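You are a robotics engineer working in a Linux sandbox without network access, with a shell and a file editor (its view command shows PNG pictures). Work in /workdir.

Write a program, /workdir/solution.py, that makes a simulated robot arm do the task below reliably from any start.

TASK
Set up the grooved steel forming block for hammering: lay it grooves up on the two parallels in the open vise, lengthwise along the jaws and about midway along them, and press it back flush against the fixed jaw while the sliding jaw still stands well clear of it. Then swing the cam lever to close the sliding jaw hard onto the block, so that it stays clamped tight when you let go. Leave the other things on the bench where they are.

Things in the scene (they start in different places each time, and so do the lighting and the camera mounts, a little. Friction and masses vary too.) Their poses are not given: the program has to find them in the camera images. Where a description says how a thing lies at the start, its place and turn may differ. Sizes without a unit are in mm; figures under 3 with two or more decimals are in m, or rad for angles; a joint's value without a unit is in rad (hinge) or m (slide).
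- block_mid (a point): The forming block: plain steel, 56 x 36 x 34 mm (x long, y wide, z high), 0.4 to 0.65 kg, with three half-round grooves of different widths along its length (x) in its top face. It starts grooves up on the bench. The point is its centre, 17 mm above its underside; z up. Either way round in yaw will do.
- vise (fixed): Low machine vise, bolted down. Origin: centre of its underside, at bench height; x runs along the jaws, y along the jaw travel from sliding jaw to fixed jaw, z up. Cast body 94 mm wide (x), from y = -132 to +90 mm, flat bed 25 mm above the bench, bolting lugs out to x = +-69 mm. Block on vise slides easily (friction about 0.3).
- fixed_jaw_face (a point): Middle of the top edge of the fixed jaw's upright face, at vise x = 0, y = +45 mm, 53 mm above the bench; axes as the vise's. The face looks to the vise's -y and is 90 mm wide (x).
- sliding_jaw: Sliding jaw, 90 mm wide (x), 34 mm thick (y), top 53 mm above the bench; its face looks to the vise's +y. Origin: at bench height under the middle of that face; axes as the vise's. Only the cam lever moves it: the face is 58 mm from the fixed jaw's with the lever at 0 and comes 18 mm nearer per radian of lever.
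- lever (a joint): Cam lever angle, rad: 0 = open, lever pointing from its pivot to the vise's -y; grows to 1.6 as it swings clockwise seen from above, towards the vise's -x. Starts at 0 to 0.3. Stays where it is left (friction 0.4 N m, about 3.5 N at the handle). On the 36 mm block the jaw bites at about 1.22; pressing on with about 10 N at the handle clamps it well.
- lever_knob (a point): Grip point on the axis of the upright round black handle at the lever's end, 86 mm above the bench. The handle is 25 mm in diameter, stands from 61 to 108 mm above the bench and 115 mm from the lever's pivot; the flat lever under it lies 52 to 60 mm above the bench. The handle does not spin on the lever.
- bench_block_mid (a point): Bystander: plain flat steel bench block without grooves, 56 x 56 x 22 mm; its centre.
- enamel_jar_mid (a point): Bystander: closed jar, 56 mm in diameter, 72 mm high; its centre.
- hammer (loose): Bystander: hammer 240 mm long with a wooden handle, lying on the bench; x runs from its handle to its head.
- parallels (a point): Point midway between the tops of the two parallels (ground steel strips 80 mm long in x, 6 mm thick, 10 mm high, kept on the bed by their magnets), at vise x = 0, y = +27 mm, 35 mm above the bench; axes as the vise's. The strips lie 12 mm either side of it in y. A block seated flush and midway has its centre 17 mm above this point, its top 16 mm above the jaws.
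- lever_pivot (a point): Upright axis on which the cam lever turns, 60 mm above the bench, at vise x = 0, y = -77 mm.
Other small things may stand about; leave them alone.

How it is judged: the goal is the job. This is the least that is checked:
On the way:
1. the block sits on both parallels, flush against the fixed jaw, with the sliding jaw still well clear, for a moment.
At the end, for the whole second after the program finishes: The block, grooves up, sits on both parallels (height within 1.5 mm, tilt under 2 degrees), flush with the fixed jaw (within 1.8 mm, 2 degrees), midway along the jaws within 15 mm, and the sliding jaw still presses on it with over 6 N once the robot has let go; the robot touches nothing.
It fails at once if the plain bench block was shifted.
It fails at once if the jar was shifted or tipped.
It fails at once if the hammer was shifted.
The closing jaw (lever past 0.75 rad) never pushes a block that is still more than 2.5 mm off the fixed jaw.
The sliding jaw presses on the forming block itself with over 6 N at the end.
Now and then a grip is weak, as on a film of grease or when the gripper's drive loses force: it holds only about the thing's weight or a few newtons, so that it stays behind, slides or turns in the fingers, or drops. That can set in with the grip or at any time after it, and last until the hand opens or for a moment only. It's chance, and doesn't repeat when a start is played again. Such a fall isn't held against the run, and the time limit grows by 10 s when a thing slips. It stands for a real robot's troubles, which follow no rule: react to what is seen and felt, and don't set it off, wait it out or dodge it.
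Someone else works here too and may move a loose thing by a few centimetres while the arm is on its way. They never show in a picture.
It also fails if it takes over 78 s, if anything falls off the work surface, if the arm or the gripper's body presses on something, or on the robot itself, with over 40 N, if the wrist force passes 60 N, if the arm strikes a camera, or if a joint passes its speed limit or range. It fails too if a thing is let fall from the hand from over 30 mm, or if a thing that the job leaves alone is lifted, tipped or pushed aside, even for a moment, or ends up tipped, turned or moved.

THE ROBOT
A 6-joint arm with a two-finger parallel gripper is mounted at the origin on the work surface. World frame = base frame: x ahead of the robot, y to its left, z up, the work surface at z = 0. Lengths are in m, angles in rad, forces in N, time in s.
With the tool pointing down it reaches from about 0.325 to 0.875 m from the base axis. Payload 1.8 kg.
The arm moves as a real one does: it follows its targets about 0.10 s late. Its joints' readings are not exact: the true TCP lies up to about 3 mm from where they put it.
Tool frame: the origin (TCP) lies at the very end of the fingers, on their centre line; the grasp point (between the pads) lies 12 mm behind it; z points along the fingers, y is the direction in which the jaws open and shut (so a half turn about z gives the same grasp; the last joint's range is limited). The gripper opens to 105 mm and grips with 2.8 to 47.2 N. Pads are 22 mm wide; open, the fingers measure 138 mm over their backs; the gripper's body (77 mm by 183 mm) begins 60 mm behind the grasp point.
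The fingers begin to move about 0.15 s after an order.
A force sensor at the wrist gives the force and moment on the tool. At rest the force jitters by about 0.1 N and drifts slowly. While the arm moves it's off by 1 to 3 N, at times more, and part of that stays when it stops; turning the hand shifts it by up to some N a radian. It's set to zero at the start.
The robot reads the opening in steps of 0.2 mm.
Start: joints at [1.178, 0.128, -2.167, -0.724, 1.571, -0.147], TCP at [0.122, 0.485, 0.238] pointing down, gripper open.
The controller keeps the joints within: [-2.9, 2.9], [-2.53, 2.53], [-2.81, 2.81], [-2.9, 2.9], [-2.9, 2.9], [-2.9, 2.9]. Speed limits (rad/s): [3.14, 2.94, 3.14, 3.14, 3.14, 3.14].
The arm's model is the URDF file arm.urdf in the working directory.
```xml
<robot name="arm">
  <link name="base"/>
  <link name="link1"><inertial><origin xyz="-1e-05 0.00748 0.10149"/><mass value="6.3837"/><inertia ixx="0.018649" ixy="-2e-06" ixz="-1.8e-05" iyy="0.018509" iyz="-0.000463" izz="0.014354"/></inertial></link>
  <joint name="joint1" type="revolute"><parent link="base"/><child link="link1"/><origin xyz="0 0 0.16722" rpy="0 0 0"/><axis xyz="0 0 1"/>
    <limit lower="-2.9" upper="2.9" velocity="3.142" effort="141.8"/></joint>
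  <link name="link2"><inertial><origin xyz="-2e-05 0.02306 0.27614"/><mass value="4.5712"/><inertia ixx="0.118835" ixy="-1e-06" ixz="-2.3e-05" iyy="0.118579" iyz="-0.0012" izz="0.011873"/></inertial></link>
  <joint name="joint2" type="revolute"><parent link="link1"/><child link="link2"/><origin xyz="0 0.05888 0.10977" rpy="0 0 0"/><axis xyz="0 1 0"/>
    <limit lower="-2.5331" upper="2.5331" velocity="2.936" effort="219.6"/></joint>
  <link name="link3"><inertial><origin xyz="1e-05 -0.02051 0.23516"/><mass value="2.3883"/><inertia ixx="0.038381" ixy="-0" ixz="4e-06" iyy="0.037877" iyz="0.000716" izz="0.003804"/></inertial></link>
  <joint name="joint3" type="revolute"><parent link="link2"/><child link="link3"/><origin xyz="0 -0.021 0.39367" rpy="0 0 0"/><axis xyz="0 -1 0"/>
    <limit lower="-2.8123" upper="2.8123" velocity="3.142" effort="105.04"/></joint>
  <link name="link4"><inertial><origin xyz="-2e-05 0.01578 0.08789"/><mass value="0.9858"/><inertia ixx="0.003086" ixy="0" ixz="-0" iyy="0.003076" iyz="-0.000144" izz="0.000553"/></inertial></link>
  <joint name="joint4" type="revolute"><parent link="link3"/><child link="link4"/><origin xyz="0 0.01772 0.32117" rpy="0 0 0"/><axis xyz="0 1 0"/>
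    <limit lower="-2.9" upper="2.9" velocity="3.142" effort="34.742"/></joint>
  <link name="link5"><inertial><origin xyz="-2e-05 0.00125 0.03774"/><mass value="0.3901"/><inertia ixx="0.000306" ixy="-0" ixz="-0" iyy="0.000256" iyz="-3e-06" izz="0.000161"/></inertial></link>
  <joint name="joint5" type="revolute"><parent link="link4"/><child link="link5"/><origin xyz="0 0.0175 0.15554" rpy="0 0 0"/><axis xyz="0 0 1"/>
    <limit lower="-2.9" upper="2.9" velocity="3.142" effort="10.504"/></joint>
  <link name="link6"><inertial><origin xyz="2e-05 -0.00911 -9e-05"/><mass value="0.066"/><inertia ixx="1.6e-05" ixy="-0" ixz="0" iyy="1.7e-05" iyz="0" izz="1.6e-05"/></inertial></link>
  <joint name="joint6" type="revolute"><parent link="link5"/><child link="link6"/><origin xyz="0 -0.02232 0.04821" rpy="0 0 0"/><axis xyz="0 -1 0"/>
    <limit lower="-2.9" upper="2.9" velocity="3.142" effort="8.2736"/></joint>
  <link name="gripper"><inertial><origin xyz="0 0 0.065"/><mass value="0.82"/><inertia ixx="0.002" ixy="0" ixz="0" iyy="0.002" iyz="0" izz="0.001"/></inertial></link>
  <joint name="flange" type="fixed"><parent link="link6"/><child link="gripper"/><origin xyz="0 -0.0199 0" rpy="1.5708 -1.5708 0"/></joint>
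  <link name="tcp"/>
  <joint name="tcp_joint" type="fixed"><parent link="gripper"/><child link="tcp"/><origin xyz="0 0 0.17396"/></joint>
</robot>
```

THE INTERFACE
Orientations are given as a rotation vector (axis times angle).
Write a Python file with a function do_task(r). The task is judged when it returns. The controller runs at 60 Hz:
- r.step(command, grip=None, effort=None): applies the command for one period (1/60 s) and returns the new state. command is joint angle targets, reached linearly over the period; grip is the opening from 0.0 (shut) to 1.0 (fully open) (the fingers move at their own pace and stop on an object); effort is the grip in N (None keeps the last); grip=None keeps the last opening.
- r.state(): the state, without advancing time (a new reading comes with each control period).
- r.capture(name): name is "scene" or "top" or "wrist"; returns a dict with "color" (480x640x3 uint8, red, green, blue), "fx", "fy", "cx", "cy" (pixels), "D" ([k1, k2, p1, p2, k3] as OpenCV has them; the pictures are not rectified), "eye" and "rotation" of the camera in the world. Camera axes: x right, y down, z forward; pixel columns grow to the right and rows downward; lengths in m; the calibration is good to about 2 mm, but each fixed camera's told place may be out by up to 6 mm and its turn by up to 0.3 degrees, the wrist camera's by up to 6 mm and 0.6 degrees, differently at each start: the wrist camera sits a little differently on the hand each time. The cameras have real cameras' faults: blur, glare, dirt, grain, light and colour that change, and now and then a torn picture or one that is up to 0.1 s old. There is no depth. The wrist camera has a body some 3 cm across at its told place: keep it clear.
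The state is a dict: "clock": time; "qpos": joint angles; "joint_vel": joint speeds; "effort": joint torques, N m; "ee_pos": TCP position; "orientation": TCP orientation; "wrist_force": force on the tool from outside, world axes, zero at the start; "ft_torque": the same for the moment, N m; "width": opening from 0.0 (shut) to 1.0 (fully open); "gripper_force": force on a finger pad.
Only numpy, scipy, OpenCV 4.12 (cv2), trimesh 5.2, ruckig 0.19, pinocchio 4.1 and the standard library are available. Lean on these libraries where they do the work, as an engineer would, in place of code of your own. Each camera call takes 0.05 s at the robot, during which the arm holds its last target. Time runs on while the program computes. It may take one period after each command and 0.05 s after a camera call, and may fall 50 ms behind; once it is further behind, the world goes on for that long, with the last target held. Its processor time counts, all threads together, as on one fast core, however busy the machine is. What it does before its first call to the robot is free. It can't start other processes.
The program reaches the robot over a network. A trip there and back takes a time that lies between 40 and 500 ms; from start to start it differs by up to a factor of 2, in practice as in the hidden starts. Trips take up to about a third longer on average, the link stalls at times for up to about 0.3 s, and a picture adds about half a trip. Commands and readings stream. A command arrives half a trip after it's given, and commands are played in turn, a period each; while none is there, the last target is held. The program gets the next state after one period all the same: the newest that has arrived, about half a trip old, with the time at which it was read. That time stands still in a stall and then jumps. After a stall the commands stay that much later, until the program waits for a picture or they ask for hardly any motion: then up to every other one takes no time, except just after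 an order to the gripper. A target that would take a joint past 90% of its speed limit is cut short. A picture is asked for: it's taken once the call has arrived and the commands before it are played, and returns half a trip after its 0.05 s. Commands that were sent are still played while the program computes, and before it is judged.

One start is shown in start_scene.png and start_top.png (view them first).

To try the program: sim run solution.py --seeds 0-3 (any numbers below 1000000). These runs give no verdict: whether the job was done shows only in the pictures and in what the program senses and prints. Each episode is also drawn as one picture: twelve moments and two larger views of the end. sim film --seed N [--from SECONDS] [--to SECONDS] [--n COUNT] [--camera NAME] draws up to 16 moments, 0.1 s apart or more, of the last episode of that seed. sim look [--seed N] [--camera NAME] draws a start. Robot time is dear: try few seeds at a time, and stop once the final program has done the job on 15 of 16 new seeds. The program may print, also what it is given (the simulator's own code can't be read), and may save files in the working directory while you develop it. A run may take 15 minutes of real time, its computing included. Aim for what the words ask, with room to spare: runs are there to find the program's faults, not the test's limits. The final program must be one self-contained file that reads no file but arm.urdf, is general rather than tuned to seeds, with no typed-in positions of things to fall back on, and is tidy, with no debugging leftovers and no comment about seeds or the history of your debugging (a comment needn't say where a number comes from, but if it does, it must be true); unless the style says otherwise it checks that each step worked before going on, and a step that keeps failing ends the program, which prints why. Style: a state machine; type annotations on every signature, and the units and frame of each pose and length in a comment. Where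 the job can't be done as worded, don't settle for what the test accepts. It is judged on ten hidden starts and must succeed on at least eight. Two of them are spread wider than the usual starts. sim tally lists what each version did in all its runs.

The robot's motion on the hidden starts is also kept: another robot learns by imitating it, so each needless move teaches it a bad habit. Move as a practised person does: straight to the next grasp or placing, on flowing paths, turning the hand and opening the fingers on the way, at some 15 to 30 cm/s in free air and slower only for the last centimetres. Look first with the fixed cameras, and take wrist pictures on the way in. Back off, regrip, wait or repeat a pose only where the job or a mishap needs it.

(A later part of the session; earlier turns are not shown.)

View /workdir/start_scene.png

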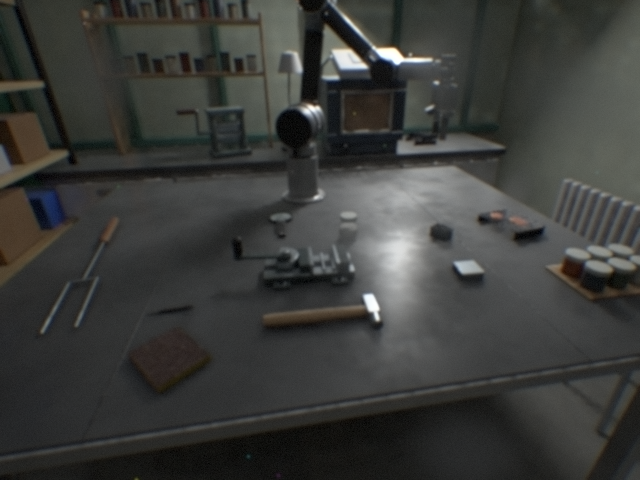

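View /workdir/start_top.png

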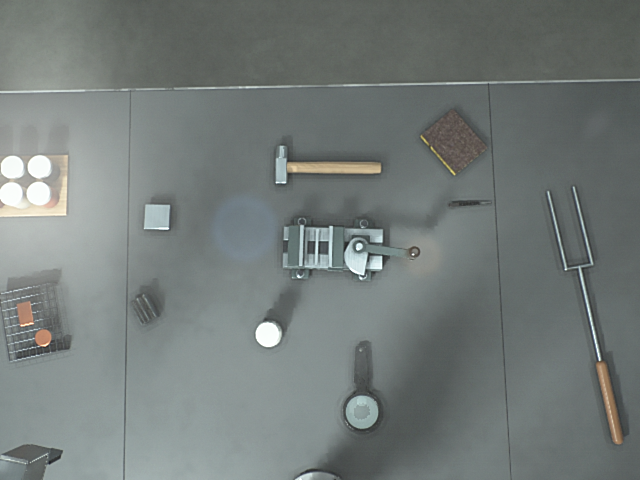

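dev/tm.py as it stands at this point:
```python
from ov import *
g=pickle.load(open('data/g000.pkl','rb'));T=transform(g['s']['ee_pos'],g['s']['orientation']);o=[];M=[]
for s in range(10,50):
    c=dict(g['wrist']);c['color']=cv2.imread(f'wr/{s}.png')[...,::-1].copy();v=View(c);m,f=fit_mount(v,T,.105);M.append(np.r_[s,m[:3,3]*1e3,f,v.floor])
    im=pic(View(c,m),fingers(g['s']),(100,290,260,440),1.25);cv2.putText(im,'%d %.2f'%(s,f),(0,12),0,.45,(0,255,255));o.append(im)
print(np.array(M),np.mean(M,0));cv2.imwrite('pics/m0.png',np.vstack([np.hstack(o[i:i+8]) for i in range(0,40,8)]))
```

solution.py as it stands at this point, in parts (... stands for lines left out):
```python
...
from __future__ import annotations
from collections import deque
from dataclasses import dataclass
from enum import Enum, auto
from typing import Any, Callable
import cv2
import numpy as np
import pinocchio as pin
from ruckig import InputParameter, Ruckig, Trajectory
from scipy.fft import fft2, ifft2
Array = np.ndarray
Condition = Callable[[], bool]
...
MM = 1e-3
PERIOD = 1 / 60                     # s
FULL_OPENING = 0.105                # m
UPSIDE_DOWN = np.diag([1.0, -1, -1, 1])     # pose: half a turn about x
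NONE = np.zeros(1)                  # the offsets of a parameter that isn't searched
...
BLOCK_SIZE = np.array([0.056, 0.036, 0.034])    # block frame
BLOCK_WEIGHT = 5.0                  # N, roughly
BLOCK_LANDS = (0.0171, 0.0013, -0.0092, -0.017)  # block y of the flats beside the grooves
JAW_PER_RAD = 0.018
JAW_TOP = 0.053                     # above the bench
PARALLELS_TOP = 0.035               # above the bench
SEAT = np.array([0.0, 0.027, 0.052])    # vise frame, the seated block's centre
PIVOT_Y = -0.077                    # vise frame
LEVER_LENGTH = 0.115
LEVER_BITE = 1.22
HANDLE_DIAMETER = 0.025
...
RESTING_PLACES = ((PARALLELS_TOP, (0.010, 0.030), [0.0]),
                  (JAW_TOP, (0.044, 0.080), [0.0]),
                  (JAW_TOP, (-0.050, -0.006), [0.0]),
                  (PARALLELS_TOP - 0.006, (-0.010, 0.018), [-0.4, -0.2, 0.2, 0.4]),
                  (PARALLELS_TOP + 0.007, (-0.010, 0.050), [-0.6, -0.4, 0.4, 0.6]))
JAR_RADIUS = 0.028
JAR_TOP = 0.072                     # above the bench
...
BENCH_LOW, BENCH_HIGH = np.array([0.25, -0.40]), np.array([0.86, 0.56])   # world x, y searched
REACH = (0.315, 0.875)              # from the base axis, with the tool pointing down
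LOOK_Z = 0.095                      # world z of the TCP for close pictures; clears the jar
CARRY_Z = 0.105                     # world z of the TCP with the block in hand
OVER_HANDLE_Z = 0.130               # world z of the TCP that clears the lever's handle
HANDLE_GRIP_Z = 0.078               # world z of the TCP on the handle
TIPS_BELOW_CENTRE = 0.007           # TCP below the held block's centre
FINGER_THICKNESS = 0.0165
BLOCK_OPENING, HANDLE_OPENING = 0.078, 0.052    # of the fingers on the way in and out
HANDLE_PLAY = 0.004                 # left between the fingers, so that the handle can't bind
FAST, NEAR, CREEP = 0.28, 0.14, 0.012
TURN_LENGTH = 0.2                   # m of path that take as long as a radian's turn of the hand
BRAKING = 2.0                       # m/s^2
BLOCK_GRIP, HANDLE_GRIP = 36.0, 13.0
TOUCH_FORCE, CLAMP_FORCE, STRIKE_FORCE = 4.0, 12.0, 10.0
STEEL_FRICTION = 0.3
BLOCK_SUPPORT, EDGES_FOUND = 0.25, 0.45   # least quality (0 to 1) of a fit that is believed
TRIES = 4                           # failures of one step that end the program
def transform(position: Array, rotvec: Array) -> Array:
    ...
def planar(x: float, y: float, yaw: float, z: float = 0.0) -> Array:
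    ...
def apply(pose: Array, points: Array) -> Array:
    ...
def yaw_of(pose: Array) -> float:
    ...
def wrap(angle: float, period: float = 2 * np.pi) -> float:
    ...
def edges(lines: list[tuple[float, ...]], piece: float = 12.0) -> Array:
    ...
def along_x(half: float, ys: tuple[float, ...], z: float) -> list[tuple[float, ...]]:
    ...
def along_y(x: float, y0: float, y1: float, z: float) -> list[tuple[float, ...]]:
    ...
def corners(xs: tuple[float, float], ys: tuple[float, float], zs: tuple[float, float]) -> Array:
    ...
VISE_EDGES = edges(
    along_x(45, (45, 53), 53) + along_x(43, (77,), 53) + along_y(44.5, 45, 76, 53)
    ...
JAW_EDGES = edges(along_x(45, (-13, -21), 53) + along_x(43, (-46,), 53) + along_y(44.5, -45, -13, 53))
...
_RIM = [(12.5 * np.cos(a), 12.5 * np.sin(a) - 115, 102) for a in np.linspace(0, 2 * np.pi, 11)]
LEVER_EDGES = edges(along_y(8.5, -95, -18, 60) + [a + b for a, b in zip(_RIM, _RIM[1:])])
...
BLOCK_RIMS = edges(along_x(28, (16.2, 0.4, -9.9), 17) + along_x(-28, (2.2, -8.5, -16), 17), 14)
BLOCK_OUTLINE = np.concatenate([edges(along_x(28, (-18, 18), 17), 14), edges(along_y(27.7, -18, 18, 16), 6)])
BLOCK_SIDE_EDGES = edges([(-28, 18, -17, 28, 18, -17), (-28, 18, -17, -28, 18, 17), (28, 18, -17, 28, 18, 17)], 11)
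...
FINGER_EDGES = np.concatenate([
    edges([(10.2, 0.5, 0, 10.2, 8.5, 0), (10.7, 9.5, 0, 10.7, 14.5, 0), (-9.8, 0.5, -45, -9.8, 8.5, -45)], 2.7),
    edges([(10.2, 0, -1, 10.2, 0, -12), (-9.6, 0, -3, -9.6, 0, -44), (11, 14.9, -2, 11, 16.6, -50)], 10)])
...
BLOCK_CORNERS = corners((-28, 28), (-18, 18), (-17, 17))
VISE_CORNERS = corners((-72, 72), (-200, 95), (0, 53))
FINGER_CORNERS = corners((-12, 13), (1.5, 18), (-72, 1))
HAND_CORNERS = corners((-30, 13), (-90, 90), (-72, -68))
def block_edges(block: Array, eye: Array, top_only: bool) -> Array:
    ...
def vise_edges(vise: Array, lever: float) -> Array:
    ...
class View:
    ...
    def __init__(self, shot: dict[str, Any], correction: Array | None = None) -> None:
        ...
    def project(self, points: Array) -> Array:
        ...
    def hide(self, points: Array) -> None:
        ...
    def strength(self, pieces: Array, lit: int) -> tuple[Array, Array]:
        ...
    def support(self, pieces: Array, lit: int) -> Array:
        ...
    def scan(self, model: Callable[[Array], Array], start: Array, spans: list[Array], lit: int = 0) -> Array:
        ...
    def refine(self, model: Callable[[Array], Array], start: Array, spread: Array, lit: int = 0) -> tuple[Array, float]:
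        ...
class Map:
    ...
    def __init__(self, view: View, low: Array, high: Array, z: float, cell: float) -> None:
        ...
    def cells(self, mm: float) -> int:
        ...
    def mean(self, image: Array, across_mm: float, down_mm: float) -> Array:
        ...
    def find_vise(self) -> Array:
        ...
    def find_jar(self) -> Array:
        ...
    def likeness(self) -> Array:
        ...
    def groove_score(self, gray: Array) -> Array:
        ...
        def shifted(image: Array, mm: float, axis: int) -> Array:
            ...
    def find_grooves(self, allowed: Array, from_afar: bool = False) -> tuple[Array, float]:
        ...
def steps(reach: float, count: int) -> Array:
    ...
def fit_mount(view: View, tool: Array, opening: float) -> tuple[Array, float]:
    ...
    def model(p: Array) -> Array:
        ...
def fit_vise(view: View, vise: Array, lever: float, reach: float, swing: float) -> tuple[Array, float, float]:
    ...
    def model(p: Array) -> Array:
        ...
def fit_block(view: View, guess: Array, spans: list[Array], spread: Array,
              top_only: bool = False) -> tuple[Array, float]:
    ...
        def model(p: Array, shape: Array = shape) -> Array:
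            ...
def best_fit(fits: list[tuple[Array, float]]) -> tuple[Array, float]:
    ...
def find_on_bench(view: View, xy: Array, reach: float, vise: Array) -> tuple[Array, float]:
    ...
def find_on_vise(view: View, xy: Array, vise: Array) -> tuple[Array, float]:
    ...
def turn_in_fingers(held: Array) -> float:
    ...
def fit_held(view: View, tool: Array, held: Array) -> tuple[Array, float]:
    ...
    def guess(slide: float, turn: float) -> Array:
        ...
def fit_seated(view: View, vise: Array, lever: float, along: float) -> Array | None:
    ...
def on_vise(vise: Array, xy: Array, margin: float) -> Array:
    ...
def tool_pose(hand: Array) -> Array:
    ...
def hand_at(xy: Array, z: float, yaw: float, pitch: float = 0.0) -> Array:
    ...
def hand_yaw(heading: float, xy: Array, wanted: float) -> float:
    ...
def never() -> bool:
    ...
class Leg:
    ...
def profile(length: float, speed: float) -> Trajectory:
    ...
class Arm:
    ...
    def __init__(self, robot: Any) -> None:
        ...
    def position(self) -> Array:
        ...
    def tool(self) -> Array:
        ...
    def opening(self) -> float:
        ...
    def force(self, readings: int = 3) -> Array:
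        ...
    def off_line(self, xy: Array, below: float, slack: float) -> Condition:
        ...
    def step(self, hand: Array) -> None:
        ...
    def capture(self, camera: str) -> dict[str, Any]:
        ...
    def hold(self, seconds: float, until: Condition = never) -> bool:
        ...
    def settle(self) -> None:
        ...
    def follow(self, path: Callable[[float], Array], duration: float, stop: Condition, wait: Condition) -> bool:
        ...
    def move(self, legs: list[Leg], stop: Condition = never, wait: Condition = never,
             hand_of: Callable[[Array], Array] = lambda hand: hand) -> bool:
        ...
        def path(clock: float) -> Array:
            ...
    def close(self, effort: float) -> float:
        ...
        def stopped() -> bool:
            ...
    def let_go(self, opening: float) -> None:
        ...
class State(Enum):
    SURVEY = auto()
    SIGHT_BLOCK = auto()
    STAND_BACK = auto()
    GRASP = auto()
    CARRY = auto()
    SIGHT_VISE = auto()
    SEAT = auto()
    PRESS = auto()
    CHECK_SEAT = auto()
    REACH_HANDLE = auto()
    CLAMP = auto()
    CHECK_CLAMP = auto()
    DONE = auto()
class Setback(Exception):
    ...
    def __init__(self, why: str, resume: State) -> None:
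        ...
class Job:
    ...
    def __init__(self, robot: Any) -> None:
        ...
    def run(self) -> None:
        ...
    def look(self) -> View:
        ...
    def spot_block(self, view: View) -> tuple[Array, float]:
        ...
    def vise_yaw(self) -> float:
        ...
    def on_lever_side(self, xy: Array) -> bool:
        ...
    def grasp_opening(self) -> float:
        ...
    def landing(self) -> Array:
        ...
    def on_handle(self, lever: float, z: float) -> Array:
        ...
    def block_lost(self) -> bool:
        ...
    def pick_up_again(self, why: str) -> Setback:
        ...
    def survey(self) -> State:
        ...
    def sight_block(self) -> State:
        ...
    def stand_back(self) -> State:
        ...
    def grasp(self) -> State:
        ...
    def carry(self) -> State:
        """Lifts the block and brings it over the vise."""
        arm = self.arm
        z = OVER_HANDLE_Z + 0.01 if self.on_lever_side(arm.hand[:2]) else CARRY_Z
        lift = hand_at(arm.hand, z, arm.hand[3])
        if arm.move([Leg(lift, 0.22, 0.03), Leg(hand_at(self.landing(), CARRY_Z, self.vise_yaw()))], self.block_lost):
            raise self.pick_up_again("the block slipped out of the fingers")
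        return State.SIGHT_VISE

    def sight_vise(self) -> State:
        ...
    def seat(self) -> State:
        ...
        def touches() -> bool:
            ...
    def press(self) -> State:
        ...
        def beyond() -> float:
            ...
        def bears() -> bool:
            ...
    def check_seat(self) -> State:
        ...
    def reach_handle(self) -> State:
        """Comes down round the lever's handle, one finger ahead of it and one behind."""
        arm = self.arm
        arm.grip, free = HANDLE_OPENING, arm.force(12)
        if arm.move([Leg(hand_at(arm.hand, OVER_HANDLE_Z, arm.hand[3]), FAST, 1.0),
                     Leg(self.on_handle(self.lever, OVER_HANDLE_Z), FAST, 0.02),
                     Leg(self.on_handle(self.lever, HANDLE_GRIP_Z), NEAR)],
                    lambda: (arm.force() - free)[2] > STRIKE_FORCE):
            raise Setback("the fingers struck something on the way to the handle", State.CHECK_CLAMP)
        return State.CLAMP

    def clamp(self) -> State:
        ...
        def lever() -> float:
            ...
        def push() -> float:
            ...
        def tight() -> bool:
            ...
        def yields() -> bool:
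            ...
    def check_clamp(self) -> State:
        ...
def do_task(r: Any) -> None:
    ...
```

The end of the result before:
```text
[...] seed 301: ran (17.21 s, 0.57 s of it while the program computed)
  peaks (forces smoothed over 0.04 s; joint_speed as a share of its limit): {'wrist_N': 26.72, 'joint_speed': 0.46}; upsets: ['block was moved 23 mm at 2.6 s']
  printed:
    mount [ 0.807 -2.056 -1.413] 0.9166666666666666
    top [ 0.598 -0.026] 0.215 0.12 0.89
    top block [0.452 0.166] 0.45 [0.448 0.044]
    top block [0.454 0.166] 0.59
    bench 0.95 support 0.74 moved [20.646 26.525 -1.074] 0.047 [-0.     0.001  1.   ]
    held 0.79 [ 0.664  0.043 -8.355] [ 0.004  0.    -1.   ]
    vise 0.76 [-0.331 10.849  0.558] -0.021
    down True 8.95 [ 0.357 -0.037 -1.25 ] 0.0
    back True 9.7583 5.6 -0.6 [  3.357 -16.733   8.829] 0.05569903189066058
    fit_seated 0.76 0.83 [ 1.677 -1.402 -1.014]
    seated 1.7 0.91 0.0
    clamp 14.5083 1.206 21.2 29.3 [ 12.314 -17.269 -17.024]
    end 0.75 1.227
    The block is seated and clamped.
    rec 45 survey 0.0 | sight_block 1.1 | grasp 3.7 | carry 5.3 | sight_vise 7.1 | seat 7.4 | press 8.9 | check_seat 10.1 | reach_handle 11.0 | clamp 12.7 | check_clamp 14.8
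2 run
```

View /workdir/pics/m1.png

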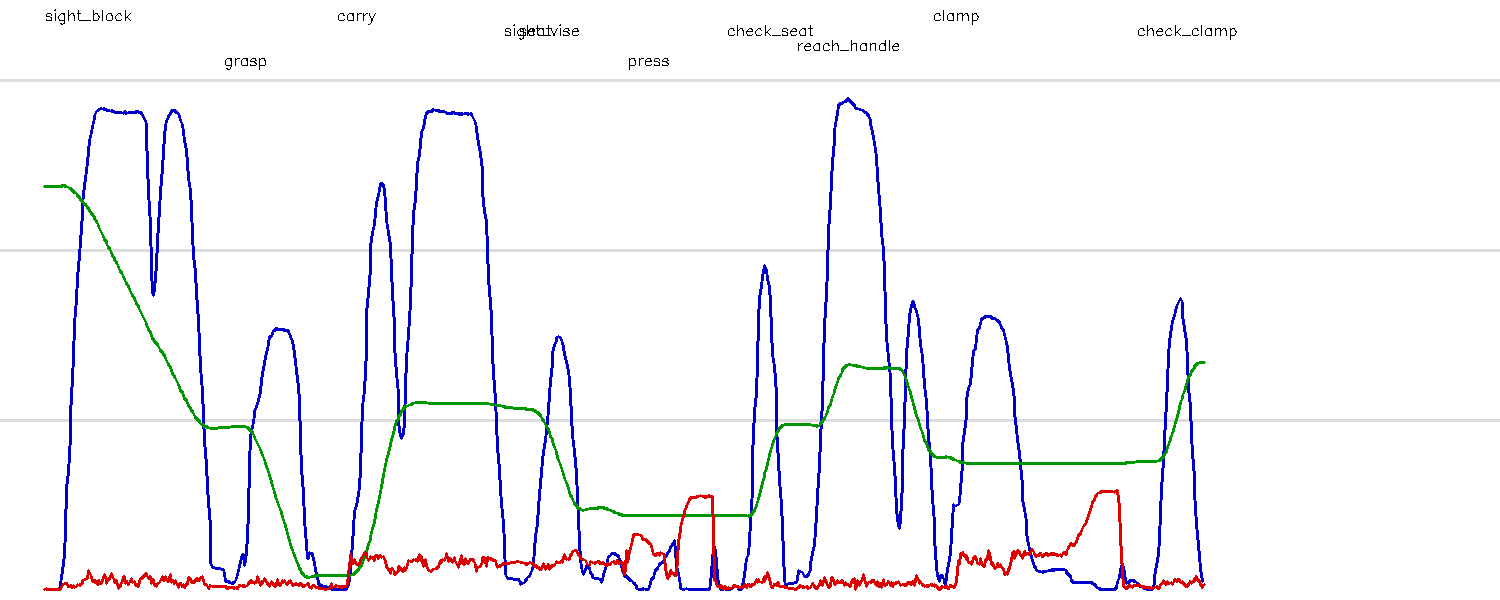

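```bash
cd /workdir; sed -i 's/Leg(lift, 0.22, 0.03)/Leg(lift, 0.22, 0.045)/; s/Leg(self.on_handle(self.lever, OVER_HANDLE_Z), FAST, 0.02)/Leg(self.on_handle(self.lever, OVER_HANDLE_Z), FAST, 0.045)/' dev/src.py; grep -v '#DBG' dev/src.py > solution.py; sim run solution.py --seeds 1000-1007
```

```text
seed 1000: ran (17.02 s, 0.44 s of it while the program computed)
  peaks (forces smoothed over 0.04 s; joint_speed as a share of its limit): {'wrist_N': 21.49, 'joint_speed': 0.48}; upsets: ['block was moved 30 mm at 1.6 s']
  printed:
    The block is seated and clamped.
seed 1001: ran (18.48 s, 0.29 s of it while the program computed)
  peaks (forces smoothed over 0.04 s; joint_speed as a share of its limit): {'wrist_N': 29.42, 'joint_speed': 0.51}; upsets: ['block was moved 31 mm at 2.3 s']
  printed:
    The block is seated and clamped.
seed 1002: ran (16.34 s, 0.35 s of it while the program computed)
  peaks (forces smoothed over 0.04 s; joint_speed as a share of its limit): {'wrist_N': 23.45, 'joint_speed': 0.47}
  printed:
    The block is seated and clamped.
seed 1003: ran (19.32 s, 0.36 s of it while the program computed)
  peaks (forces smoothed over 0.04 s; joint_speed as a share of its limit): {'wrist_N': 28.38, 'joint_speed': 0.46}; upsets: ['block was moved 34 mm at 1.9 s']
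  printed:
    5.3 s, CARRY: the block slipped out of the fingers
    The block is seated and clamped.
seed 1004: ran (17.4 s, 0.25 s of it while the program computed)
  peaks (forces smoothed over 0.04 s; joint_speed as a share of its limit): {'wrist_N': 22.87, 'joint_speed': 0.47}; upsets: ['block was moved 32 mm at 1.9 s']
  printed:
    The block is seated and clamped.
seed 1005: ran (16.6 s, 0.46 s of it while the program computed)
  peaks (forces smoothed over 0.04 s; joint_speed as a share of its limit): {'wrist_N': 27.54, 'joint_speed': 0.53}
  printed:
    The block is seated and clamped.
seed 1006: ran (17.27 s, 0.45 s of it while the program computed)
  peaks (forces smoothed over 0.04 s; joint_speed as a share of its limit): {'wrist_N': 27.37, 'joint_speed': 0.5}; upsets: ['block was moved 27 mm at 2.8 s']
  printed:
    The block is seated and clamped.
seed 1007: ran (17.47 s, 0.41 s of it while the program computed)
  peaks (forces smoothed over 0.04 s; joint_speed as a share of its limit): {'wrist_N': 29.17, 'joint_speed': 0.49}; upsets: ['block was moved 19 mm at 2.0 s']
  printed:
    The block is seated and clamped.
seed 1000 drawn, picture: /workdir/pics/film_60_1000.png
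seed 1001 drawn, picture: /workdir/pics/film_60_1001.png
seed 1002 drawn, picture: /workdir/pics/film_60_1002.png
seed 1003 drawn, picture: /workdir/pics/film_60_1003.png
seed 1004 drawn, picture: /workdir/pics/film_60_1004.png
seed 1005 drawn, picture: /workdir/pics/film_60_1005.png
seed 1006 drawn, picture: /workdir/pics/film_60_1006.png
seed 1007 drawn, picture: /workdir/pics/film_60_1007.png
8 run
```

```bash
cd /workdir; sim run solution.py --seeds 1008-1015 | grep -v drawn; sim tally | tail -3; python3 - <<'E'
import cv2,glob,numpy as np
ims=[]
for s in range(1000,1016):
    im=cv2.imread(sorted(glob.glob(f'pics/film_*_{s}.png'))[-1]);t=im[675+110:675+330,600+200:600+440];t=cv2.resize(t,None,fx=1.7,fy=1.7,interpolation=cv2.INTER_CUBIC);cv2.putText(t,str(s),(4,16),0,.6,(0,255,255));ims.append(t)
cv2.imwrite('pics/m0.png',np.vstack([np.hstack(ims[i:i+4]) for i in range(0,16,4)]))
E
```

View /workdir/pics/m0.png

```text
seed 1008: ran (15.82 s, 0.46 s of it while the program computed)
  peaks (forces smoothed over 0.04 s; joint_speed as a share of its limit): {'wrist_N': 24.5, 'joint_speed': 0.48}; upsets: ['block was moved 19 mm at 1.6 s']
  printed:
    The block is seated and clamped.
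seed 1009: ran (17.54 s, 0.33 s of it while the program computed)
  peaks (forces smoothed over 0.04 s; joint_speed as a share of its limit): {'wrist_N': 25.93, 'joint_speed': 0.5}; upsets: ['block was moved 32 mm at 1.7 s']
  printed:
    The block is seated and clamped.
seed 1010: ran (15.57 s, 0.35 s of it while the program computed)
  peaks (forces smoothed over 0.04 s; joint_speed as a share of its limit): {'wrist_N': 27.59, 'joint_speed': 0.44}
  printed:
    The block is seated and clamped.
seed 1011: ran (16.92 s, 0.29 s of it while the program computed)
  peaks (forces smoothed over 0.04 s; joint_speed as a share of its limit): {'wrist_N': 24.73, 'joint_speed': 0.52}; upsets: ['block was moved 32 mm at 1.9 s']
  printed:
    The block is seated and clamped.
seed 1012: ran (16.72 s, 0.4 s of it while the program computed)
  peaks (forces smoothed over 0.04 s; joint_speed as a share of its limit): {'wrist_N': 27.75, 'joint_speed': 0.46}
  printed:
    The block is seated and clamped.
seed 1013: ran (17.62 s, 0.37 s of it while the program computed)
  peaks (forces smoothed over 0.04 s; joint_speed as a share of its limit): {'wrist_N': 26.37, 'joint_speed': 0.46}; upsets: ['block was moved 30 mm at 2.1 s']
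  printed:
    The block is seated and clamped.
seed 1014: ran (16.21 s, 0.24 s of it while the program computed)
  peaks (forces smoothed over 0.04 s; joint_speed as a share of its limit): {'wrist_N': 27.34, 'joint_speed': 0.45}
  printed:
    The block is seated and clamped.
seed 1015: ran (19.72 s, 0.28 s of it while the program computed)
  peaks (forces smoothed over 0.04 s; joint_speed as a share of its limit): {'wrist_N': 20.07, 'joint_speed': 0.52}; upsets: ['block was moved 29 mm at 1.8 s']
  printed:
    5.1 s, CARRY: the block slipped out of the fingers
    The block is seated and clamped.
8 run
version 10, dev/exp.py: 4 runs, on seeds 212,214-216; peak wrist force 60 N, highest fall 44 mm, largest shift of a thing to be left alone 0 mm
version 11, dev/run.py: 2 runs, on seeds 300-301; peak wrist force 27 N, highest fall 0 mm, largest shift of a thing to be left alone 0 mm
version 12, solution.py as it stands: 16 runs, on seeds 1000-1015; peak wrist force 29 N, highest fall 0 mm, largest shift of a thing to be left alone 0 mm
```

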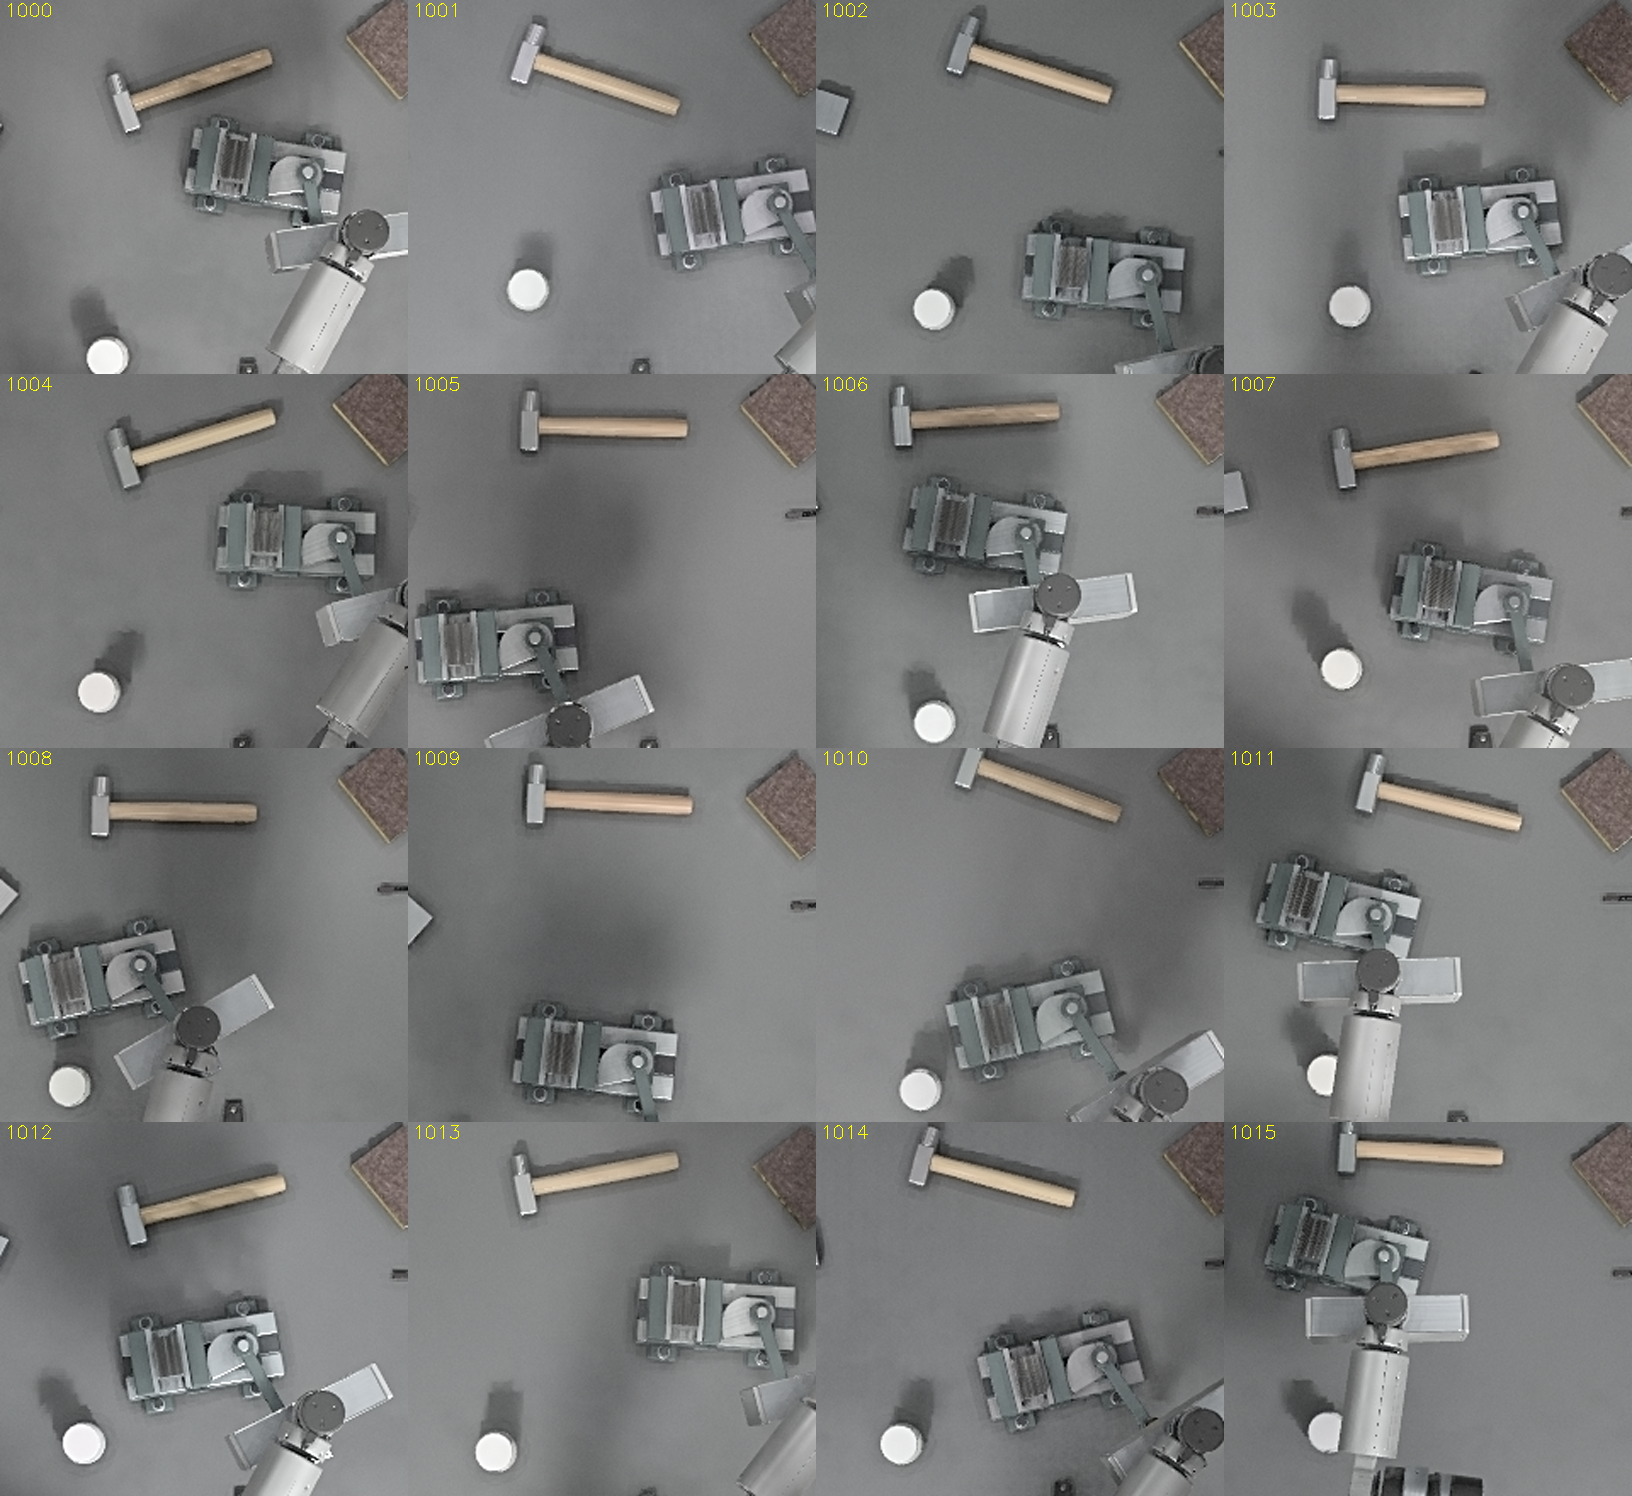

